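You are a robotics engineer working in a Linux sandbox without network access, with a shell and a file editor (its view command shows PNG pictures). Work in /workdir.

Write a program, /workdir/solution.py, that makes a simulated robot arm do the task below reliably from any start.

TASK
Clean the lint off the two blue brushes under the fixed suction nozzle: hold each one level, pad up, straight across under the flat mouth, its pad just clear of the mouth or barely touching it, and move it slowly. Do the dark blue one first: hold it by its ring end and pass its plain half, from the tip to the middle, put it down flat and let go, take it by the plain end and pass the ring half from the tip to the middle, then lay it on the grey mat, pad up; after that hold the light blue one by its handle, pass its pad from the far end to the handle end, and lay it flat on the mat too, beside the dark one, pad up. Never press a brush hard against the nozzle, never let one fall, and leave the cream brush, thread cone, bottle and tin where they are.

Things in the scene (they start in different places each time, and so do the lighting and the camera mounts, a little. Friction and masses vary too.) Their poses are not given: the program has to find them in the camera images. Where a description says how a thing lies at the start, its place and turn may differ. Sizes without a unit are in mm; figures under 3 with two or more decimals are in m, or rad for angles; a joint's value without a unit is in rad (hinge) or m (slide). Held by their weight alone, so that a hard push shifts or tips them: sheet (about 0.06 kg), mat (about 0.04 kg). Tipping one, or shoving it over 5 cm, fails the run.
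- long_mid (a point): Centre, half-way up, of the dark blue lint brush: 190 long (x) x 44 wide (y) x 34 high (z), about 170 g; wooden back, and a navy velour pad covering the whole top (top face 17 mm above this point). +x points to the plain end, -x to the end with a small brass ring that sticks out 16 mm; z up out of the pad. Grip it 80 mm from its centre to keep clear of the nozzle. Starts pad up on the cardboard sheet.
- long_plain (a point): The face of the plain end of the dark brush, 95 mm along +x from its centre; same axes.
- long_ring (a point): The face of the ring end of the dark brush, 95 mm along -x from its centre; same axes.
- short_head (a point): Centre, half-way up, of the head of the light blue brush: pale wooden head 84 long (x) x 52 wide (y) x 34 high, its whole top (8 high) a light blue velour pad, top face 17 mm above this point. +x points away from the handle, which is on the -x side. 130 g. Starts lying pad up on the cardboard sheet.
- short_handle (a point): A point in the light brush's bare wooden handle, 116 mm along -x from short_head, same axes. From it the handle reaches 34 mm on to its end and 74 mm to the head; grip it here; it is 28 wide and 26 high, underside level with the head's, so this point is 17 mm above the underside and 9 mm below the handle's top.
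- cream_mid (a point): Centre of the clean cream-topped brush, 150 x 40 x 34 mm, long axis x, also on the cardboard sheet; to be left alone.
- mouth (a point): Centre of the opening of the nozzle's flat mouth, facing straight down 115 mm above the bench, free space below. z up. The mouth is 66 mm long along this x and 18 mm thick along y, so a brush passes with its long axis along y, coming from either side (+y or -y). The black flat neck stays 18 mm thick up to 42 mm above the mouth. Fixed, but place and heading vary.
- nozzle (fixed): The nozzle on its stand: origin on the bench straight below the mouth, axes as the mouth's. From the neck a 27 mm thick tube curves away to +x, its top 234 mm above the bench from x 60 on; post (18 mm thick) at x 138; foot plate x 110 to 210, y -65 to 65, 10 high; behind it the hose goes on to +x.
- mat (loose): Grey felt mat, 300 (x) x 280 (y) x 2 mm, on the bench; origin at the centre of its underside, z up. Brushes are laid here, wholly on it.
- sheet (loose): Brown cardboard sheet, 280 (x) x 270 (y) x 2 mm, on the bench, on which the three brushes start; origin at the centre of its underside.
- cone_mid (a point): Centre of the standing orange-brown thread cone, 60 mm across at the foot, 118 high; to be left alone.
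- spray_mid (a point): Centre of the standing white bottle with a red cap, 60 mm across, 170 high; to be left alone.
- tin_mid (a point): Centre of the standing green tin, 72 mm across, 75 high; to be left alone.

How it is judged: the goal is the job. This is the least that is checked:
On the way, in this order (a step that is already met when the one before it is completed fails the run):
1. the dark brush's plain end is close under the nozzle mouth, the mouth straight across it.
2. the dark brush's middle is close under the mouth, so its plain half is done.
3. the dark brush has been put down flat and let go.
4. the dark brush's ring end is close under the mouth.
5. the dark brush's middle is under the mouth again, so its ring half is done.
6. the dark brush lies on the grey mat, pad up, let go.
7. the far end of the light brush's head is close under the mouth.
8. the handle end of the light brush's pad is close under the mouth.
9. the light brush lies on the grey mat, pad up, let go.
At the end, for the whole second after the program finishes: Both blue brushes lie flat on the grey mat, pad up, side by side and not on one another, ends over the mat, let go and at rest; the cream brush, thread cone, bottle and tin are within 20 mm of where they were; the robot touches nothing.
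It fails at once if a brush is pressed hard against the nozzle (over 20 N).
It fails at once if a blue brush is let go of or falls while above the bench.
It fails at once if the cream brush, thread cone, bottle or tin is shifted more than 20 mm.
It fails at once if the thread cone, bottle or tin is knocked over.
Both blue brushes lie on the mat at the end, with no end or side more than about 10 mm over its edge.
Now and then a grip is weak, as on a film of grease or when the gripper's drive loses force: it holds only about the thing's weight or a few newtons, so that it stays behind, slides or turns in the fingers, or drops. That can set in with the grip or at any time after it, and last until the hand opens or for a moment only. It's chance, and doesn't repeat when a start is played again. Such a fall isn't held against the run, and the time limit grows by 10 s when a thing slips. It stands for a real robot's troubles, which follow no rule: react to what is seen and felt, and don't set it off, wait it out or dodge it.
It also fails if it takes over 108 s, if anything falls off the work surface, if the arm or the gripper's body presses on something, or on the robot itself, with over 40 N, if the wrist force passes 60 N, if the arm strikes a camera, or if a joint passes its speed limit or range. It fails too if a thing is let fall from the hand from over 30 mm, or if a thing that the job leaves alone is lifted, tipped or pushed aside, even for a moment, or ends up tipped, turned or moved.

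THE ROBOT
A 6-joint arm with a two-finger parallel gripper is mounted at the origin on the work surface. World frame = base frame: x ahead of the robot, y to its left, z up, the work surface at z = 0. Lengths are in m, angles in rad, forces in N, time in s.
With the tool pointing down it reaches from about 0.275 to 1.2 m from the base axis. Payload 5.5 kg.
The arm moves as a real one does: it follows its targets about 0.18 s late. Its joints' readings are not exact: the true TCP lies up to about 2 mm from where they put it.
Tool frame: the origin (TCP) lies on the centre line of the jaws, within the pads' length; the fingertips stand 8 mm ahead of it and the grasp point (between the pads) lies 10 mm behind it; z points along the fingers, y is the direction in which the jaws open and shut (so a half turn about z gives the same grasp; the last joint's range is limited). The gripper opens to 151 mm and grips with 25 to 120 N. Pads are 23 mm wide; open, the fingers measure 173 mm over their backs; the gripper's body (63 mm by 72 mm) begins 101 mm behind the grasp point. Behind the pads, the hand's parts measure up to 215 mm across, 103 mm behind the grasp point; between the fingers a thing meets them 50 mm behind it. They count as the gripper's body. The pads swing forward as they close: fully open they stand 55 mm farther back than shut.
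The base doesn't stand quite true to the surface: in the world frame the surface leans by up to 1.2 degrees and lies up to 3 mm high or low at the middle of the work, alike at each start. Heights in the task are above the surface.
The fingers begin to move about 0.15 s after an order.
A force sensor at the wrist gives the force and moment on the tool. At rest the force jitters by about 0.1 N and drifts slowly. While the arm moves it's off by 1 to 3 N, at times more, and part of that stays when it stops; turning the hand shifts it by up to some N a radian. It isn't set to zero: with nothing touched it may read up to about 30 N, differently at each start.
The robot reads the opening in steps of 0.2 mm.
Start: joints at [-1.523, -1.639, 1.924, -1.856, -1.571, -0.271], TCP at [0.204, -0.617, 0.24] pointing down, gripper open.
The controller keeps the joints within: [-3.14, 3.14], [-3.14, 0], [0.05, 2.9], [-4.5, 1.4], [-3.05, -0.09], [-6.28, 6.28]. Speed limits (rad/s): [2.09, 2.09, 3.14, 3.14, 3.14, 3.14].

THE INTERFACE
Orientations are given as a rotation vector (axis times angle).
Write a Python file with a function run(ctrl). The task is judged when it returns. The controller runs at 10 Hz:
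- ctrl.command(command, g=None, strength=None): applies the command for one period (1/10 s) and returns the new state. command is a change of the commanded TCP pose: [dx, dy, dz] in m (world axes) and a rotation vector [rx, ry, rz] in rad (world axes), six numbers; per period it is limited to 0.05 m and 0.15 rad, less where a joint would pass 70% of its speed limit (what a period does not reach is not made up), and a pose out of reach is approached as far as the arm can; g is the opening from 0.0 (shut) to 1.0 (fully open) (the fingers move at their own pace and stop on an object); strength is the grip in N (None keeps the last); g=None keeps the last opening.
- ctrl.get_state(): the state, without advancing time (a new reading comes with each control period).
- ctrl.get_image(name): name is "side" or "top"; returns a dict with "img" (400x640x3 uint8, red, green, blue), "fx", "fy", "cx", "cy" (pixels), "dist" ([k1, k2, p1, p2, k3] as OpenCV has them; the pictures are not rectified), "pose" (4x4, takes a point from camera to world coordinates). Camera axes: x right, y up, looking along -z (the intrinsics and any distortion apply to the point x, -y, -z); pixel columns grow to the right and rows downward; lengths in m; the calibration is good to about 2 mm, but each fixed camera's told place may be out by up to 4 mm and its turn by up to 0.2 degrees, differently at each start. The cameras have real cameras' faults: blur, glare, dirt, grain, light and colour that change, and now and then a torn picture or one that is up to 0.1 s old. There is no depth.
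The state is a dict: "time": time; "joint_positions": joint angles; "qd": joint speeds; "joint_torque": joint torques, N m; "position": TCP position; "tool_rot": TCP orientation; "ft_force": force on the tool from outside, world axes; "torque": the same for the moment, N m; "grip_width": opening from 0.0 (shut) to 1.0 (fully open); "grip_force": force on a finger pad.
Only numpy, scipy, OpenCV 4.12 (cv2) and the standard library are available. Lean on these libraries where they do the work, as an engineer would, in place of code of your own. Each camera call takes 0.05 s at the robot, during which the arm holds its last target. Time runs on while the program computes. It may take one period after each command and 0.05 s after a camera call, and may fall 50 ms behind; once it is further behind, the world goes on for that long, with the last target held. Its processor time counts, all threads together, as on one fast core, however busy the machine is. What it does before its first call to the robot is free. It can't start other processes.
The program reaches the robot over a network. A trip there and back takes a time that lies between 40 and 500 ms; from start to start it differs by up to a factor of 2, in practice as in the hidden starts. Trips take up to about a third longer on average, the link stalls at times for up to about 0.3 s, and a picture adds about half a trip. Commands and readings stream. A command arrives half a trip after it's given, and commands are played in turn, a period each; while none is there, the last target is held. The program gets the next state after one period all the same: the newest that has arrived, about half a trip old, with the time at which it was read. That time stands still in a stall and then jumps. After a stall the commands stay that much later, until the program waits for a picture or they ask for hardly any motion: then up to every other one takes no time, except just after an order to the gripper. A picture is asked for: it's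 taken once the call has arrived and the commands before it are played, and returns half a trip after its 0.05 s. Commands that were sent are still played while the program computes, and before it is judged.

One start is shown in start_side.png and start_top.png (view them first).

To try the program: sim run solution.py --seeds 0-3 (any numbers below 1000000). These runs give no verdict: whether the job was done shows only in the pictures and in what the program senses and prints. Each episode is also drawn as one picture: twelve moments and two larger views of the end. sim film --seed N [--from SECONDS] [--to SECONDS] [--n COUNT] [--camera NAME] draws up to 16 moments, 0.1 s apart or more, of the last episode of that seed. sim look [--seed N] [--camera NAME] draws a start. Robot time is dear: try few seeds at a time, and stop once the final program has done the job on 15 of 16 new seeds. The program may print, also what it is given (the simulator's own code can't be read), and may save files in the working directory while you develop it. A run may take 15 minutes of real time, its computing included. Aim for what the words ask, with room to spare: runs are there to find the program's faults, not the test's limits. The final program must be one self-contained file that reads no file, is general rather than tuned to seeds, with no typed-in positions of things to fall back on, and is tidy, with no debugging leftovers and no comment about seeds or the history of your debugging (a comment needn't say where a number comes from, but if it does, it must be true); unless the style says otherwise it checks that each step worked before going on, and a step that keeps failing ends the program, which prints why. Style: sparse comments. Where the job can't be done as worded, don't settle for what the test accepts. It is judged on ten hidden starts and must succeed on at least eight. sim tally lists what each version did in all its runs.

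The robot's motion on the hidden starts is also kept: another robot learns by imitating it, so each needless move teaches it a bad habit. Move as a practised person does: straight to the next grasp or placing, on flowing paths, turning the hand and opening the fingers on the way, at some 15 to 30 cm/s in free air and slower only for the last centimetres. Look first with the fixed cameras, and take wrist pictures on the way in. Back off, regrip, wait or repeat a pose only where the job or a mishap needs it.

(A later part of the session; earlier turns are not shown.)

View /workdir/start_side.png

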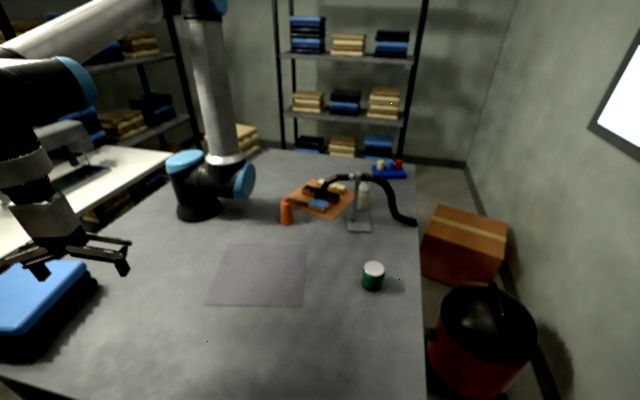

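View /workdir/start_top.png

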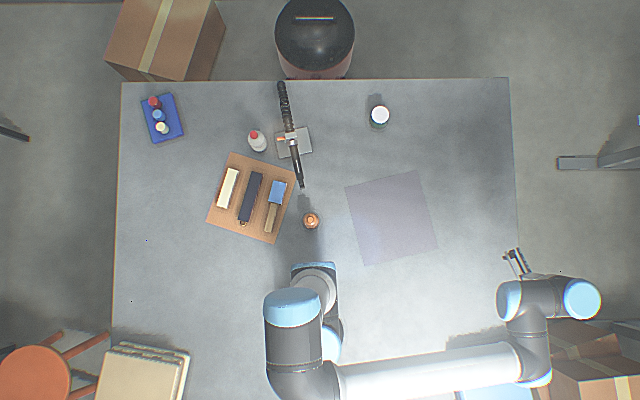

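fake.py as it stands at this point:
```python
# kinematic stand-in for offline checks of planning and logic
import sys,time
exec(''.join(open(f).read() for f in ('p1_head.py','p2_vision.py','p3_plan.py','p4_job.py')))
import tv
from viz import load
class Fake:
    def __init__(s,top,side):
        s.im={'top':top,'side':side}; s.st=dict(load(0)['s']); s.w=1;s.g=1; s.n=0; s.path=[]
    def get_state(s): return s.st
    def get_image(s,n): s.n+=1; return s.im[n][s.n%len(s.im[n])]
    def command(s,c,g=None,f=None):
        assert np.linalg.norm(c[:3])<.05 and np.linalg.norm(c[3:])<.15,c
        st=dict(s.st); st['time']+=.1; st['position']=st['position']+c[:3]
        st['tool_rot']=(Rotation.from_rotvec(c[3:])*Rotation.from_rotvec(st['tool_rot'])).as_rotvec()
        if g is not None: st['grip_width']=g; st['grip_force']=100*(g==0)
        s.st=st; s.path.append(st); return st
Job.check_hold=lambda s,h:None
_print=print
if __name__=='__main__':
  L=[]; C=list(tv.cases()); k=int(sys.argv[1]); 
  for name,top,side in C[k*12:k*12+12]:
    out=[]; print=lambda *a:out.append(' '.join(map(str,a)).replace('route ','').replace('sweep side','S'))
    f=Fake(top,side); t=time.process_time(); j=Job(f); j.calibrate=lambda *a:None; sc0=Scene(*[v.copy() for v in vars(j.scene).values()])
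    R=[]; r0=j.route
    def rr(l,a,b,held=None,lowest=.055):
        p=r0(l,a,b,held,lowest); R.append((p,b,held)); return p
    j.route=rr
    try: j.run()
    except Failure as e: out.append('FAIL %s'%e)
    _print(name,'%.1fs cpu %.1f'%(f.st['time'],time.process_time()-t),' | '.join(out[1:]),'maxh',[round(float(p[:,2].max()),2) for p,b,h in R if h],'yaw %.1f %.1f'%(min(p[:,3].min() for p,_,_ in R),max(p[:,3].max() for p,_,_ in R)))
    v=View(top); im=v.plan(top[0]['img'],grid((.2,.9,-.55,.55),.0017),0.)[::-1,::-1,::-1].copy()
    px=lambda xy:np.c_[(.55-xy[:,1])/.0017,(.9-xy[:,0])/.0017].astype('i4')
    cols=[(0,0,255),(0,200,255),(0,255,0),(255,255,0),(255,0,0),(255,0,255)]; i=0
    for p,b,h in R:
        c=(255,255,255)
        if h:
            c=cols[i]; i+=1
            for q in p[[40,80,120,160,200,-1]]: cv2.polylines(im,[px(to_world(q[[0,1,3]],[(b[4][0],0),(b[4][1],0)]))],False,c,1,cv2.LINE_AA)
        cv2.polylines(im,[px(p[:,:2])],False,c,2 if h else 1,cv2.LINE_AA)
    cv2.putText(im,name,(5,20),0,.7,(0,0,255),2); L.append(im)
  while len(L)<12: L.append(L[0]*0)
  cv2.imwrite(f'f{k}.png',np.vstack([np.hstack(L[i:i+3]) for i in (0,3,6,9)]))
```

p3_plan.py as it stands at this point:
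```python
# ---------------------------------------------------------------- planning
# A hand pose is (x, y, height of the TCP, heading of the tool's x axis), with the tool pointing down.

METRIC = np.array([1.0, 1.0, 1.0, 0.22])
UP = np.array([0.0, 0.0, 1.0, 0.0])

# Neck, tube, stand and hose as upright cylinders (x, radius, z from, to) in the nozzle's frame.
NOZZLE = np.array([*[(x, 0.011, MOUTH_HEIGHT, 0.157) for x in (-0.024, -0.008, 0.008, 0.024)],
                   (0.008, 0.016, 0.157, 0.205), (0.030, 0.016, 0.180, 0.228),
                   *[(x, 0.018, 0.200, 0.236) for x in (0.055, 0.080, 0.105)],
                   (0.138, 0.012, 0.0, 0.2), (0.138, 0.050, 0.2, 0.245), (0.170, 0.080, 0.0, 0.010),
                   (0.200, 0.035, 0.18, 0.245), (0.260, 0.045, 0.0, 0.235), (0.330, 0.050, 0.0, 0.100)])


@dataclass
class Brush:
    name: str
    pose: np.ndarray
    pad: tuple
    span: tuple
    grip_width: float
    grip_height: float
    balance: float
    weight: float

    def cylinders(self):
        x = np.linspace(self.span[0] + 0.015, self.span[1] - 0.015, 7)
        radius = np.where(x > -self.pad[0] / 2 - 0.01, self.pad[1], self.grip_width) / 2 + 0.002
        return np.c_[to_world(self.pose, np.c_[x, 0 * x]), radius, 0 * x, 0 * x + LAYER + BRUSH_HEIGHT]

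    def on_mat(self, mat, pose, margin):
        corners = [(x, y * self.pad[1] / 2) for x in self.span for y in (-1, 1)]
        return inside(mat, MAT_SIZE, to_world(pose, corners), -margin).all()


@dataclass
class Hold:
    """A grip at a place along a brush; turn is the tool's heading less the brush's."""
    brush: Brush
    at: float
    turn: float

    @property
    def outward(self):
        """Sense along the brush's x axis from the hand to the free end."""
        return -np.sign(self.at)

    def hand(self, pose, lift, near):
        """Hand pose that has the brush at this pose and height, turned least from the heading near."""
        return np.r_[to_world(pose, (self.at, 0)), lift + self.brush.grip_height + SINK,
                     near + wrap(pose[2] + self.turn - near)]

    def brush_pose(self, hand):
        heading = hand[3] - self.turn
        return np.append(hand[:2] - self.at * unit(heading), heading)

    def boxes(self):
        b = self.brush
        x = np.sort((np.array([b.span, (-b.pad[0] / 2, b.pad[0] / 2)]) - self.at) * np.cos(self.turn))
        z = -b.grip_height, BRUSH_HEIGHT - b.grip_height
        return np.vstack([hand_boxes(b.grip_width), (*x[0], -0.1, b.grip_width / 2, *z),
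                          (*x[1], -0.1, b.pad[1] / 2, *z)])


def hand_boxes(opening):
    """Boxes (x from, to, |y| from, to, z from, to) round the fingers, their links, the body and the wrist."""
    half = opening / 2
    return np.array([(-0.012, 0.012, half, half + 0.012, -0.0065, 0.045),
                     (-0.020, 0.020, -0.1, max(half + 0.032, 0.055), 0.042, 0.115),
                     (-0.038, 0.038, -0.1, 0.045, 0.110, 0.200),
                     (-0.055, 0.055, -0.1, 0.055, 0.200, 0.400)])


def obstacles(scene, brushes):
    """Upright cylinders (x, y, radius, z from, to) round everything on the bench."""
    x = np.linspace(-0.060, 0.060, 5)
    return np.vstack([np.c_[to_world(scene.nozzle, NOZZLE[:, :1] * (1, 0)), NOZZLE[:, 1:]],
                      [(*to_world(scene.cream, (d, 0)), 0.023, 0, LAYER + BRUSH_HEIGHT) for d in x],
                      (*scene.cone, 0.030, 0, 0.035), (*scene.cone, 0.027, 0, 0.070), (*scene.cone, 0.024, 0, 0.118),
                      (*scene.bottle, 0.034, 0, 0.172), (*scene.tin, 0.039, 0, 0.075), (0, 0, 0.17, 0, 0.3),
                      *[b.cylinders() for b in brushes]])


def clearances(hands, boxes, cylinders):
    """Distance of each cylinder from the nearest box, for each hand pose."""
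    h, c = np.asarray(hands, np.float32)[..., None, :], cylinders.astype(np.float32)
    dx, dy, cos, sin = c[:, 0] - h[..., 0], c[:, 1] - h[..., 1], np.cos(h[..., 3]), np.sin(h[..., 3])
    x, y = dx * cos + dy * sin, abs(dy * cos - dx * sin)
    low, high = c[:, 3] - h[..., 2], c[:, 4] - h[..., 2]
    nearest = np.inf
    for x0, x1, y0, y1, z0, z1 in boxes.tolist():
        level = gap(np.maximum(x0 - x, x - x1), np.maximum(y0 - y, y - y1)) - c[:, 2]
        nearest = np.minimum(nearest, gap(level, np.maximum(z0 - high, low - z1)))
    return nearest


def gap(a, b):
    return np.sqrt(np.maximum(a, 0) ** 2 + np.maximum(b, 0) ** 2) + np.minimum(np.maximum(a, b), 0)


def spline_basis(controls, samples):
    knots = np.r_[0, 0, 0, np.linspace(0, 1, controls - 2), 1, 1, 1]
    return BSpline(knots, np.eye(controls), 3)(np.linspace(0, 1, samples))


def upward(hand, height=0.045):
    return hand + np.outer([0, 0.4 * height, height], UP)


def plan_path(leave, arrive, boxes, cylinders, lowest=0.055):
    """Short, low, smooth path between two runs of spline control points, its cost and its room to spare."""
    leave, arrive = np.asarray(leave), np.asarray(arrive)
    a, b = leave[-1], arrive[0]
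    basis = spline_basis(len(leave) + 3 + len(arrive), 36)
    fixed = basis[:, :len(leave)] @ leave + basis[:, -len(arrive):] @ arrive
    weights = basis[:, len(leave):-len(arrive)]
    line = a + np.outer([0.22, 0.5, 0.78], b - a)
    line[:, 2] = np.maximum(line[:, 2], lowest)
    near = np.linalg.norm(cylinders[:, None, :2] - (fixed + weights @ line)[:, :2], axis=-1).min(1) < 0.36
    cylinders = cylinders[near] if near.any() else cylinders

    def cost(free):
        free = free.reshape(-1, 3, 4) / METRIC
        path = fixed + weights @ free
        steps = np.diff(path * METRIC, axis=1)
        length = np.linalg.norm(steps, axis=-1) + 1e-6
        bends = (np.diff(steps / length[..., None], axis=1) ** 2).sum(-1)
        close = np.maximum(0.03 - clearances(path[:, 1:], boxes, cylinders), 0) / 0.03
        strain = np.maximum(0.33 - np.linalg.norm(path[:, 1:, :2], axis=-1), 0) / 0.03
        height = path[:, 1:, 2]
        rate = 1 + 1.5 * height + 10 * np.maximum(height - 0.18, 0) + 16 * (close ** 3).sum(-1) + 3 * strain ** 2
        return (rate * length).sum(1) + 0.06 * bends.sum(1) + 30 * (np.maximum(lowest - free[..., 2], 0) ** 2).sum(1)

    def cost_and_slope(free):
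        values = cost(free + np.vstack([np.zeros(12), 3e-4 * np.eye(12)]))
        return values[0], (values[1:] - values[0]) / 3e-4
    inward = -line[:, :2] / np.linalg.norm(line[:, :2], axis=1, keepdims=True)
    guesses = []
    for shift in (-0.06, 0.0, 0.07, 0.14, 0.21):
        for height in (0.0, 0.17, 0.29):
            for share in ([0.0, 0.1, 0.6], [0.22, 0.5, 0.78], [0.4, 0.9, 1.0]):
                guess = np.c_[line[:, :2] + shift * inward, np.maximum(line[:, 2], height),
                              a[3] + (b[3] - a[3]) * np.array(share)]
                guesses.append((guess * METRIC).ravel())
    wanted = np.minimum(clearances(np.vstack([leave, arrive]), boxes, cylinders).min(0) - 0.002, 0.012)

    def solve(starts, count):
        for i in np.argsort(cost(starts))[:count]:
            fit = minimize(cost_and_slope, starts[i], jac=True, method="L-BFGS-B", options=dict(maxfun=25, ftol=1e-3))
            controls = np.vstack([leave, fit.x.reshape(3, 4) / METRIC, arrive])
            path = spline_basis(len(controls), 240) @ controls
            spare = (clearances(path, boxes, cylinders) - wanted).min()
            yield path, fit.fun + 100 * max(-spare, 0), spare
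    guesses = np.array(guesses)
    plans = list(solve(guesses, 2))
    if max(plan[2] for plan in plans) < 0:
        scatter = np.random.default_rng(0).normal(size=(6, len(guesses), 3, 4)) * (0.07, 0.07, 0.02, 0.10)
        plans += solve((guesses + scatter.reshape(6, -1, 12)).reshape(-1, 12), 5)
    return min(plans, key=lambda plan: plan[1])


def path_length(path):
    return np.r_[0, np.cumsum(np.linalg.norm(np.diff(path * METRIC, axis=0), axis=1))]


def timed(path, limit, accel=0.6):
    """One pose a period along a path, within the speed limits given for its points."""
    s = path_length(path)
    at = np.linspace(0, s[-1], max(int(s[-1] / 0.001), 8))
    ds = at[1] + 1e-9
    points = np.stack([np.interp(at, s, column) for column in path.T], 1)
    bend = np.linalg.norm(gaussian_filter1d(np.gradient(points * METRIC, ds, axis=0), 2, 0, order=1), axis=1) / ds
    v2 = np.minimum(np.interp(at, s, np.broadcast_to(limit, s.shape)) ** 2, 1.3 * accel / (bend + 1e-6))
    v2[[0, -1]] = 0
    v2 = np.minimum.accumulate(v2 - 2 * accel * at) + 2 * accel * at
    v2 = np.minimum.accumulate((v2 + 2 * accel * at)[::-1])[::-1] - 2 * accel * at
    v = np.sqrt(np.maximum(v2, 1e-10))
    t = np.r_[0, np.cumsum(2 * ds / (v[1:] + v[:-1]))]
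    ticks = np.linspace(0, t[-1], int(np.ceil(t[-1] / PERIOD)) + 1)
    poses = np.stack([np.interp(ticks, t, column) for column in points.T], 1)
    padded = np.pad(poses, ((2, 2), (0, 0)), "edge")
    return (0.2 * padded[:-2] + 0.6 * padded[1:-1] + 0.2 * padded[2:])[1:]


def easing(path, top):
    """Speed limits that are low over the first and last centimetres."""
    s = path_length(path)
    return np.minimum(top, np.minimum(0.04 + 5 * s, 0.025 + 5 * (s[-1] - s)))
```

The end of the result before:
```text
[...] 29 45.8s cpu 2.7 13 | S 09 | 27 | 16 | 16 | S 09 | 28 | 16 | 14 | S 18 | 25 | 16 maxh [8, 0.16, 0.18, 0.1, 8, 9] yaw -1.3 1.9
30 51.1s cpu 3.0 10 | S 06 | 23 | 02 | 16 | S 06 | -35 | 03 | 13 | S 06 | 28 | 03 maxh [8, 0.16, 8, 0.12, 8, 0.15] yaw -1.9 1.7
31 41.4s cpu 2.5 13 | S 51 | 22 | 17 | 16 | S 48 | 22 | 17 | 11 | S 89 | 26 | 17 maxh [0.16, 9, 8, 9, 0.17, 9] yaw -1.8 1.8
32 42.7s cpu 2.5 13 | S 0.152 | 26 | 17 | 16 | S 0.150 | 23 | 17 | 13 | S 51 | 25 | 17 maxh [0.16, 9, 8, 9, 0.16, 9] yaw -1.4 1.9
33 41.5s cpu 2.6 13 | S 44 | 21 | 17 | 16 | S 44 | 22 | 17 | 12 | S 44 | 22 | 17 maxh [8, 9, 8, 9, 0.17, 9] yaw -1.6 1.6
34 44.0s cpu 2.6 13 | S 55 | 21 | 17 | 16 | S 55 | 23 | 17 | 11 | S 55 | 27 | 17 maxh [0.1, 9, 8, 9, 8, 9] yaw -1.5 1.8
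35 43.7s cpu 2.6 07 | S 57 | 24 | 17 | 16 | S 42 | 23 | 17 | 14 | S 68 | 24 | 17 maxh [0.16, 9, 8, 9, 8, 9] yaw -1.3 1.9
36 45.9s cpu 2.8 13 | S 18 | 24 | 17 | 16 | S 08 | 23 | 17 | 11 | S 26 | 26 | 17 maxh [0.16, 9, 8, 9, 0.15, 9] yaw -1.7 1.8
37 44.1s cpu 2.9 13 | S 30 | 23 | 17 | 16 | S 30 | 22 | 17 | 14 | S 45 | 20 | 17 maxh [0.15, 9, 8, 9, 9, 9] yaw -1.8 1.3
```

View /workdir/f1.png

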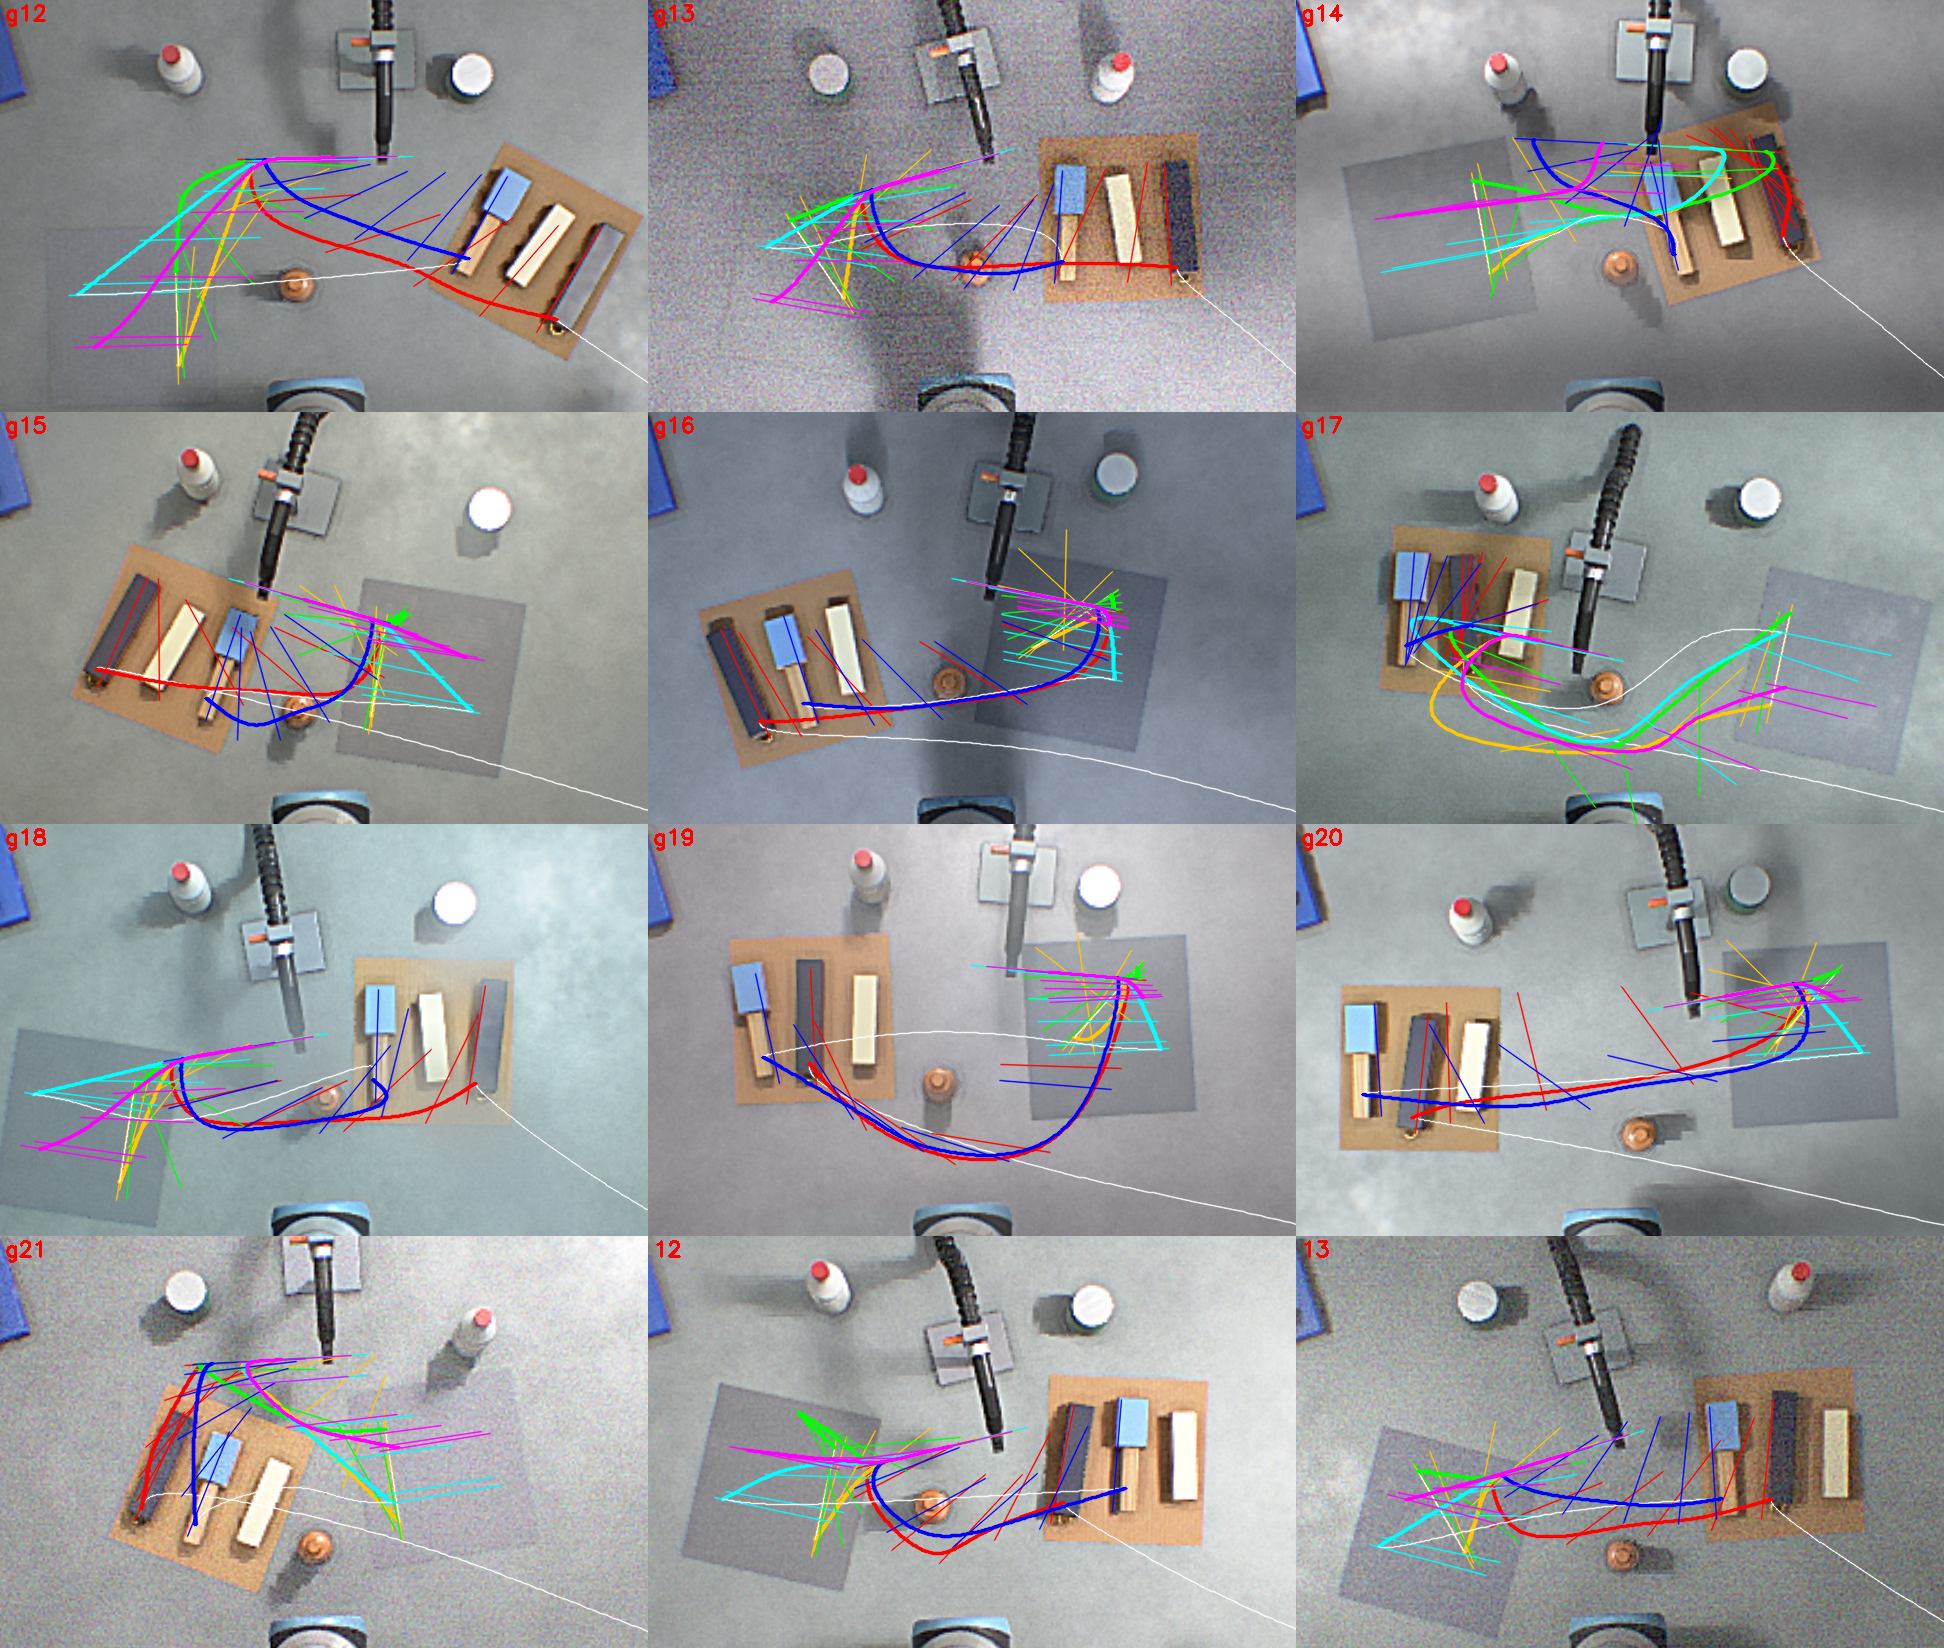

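```bash
cd /workdir; python3 - <<'E'
s=open('p3_plan.py').read()
s=s.replace("""    near = np.linalg.norm(cylinders[:, None, :2] - (fixed + weights @ line)[:, :2], axis=-1).min(1) < 0.36
    cylinders = cylinders[near] if near.any() else cylinders
""","")
s=s.replace("(-0.06, 0.0, 0.07, 0.14, 0.21)","(-0.09, -0.045, 0.0, 0.045, 0.09, 0.14, 0.20)").replace("(0.0, 0.17, 0.29)","(0.0, 0.085, 0.18, 0.29)").replace("solve(guesses, 2)","solve(guesses, 3)").replace("size=(6,","size=(4,").replace("scatter.reshape(6,","scatter.reshape(4,")
open('p3_plan.py','w').write(s)
E
export OMP_NUM_THREADS=1; python3 fake.py 1 | sed 's/ at [-0-9.]*//g;s/room //g;s/0\.0//g'
cat > mk.sh <<'E'
cat p1_head.py p2_vision.py p3_plan.py p4_job.py harness.py > dev.py
E
sh mk.sh; sim run dev.py --seeds 0-3
```

```text
g12 42.5s cpu 2.9 13 | S 72 | 26 | 17 | 16 | S 64 | 23 | 17 | 12 | S 75 | 28 | 17 maxh [8, 9, 8, 9, 8, 9] yaw -1.6 2.6
g13 41.0s cpu 3.1 13 | S 53 | 23 | 17 | 16 | S 49 | 22 | 17 | 11 | S 85 | 27 | 17 maxh [0.16, 9, 8, 9, 8, 9] yaw -1.8 1.8
g14 42.9s cpu 3.4 13 | S 34 | 27 | 14 | 16 | S 34 | 21 | 14 | 12 | S 14 | 23 | 16 maxh [8, 0.11, 0.12, 0.16, 8, 9] yaw -1.6 1.5
g15 42.5s cpu 2.9 13 | S 46 | 22 | 17 | 16 | S 46 | 23 | 17 | 12 | S 57 | 28 | 17 maxh [0.16, 9, 8, 9, 8, 9] yaw -1.8 1.4
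g16 43.2s cpu 2.6 13 | S 0.123 | 25 | 17 | 16 | S 0.122 | 21 | 17 | 12 | S 76 | 24 | 17 maxh [0.16, 9, 8, 9, 0.16, 9] yaw -1.8 1.4
g17 49.7s cpu 3.5 08 | S 05 | 23 | 00 | 16 | S 05 | 24 | 02 | 14 | S 05 | 28 | 02 maxh [8, 0.12, 0.1, 0.14, 8, 0.11] yaw -2.0 1.4
g18 42.5s cpu 2.8 08 | S 45 | 18 | 17 | 16 | S 44 | 22 | 17 | 13 | S 57 | 17 | 17 maxh [0.16, 9, 8, 9, 0.17, 9] yaw -1.7 1.7
g19 43.2s cpu 3.1 10 | S 64 | 23 | 17 | 16 | S 64 | 22 | 17 | 14 | S 68 | 23 | 17 maxh [9, 9, 8, 9, 0.11, 9] yaw -1.7 1.6
g20 45.5s cpu 3.5 13 | S 99 | 23 | 17 | 16 | S 99 | 21 | 17 | 15 | S 77 | 22 | 17 maxh [0.11, 9, 8, 9, 0.12, 9] yaw -1.5 1.8
g21 42.3s cpu 2.6 13 | S 37 | 28 | 14 | 16 | S 37 | 26 | 14 | 13 | S 48 | 41 | 14 maxh [8, 9, 8, 9, 8, 9] yaw -1.5 1.7
12 42.6s cpu 2.1 13 | S 14 | 23 | 07 | 16 | S 14 | 24 | 07 | 13 | S 15 | 24 | 07 maxh [0.18, 9, 8, 9, 0.17, 9] yaw -1.8 1.8
13 40.9s cpu 3.0 13 | S 68 | 22 | 17 | 16 | S 57 | 22 | 17 | 11 | S 0.114 | 26 | 17 maxh [0.11, 9, 8, 9, 8, 9] yaw -1.8 1.9
seed 0: ran (44.69 s, 1.07 s of it while the program computed)
  peaks (forces smoothed over 0.04 s; joint_speed as a share of its limit): {'wrist_N': 45.26, 'joint_speed': 0.36}
  printed:
    log /workdir/runs/r_1799216683_13034.pkl
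    cam [ 0.1 -6. ]
    route 0.012
    cam [2.  5.2]
    S 0.044 at -0.0808
    route 0.020
    route 0.017
    route 0.016
    cam [1.7 4.5]
    S 0.044 at 0.0802
    route 0.022
    route 0.017
    The dark brush slipped at 22.9 s: the grip has given way
    route 0.016
    again [ 0.5421089  -0.26761961  0.11421025] [ 0.53653743 -0.26771345  0.13056563] 0.32652172446250916
    route 0.013
    S 0.044 at 0.0800
    route 0.022
    route 0.017
    Stopped: the arm doesn't reach its target
seed 1: ran (47.82 s, 1.02 s of it while the program computed)
  peaks (forces smoothed over 0.04 s; joint_speed as a share of its limit): {'wrist_N': 28.05, 'joint_speed': 0.35}
  printed:
    log /workdir/runs/r_1799216683_13037.pkl
    cam [-3.9  1.2]
    route 0.013
    cam [-3.2 12. ]
    S 0.038 at -0.0772
    route 0.026
    route 0.017
    route 0.016
    cam [-6.4  7.4]
    S 0.038 at 0.0787
    route 0.023
    route 0.017
    route 0.013
    S 0.038 at -0.1160
    route 0.022
    route 0.017
seed 2: ran (39.46 s, 1.87 s of it while the program computed)
  peaks (forces smoothed over 0.04 s; joint_speed as a share of its limit): {'wrist_N': 26.59, 'joint_speed': 0.38}
  printed:
    log /workdir/runs/r_1799216683_13038.pkl
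    cam [ 2.5 -8.4]
    route 0.013
    cam [4.3 0.6]
    S 0.080 at -0.0810
    route 0.026
    route 0.017
    The dark brush slipped at 8.4 s: its weight has shifted
    route 0.014
    again [ 0.5311799   0.3333863  -0.14704249] [ 0.52724091  0.33875474 -0.08537861] 0.4521469175815582
    route 0.013
    cam [ 3.9 -0.7]
    S 0.080 at -0.0801
    route 0.023
    route 0.017
    The dark brush slipped at 16.7 s: the grip has given way
    route 0.016
    again [ 0.53042888  0.3336968  -0.15536576] [ 0.52714123  0.3348479  -0.14671012] 0.4661884009838104
    route 0.013
    S 0.080 at -0.0800
    route 0.022
    route 0.017
    The dark brush slipped at 24.2 s: the grip has given way
    route 0.016
    again [ 0.52966573  0.333877   -0.16932878] [ 0.52633263  0.33482672 -0.15498738] 0.4860338270664215
    route 0.013
    S 0.080 at -0.0800
    route 0.020
    route 0.017
    The dark brush slipped at 32.4 s: its weight has shifted
    route 0.015
    again [0.46480592 0.32386767 0.25198971] [0.46009894 0.32499918 0.25945033] 0.46164897084236145
    Stopped: the dark brush keeps slipping
seed 3: ran (50.67 s, 1.18 s of it while the program computed)
  peaks (forces smoothed over 0.04 s; joint_speed as a share of its limit): {'wrist_N': 28.75, 'joint_speed': 0.41}
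  printed:
    log /workdir/runs/r_1799216683_13039.pkl
    cam [ -1.8 -11.5]
    route 0.013
    cam [1.9 0.9]
    S 0.010 at -0.0751
    route 0.025
    route 0.007
    route 0.016
    cam [-0.6 -5.4]
    S 0.010 at 0.0796
    route 0.023
    route 0.007
    route 0.011
    S 0.006 at -0.1160
    route 0.025
    route 0.003
seed 0 drawn, picture: /workdir/pics/film_29_0.png
seed 1 drawn, picture: /workdir/pics/film_29_1.png
seed 2 drawn, picture: /workdir/pics/film_29_2.png
seed 3 drawn, picture: /workdir/pics/film_29_3.png
4 run
```

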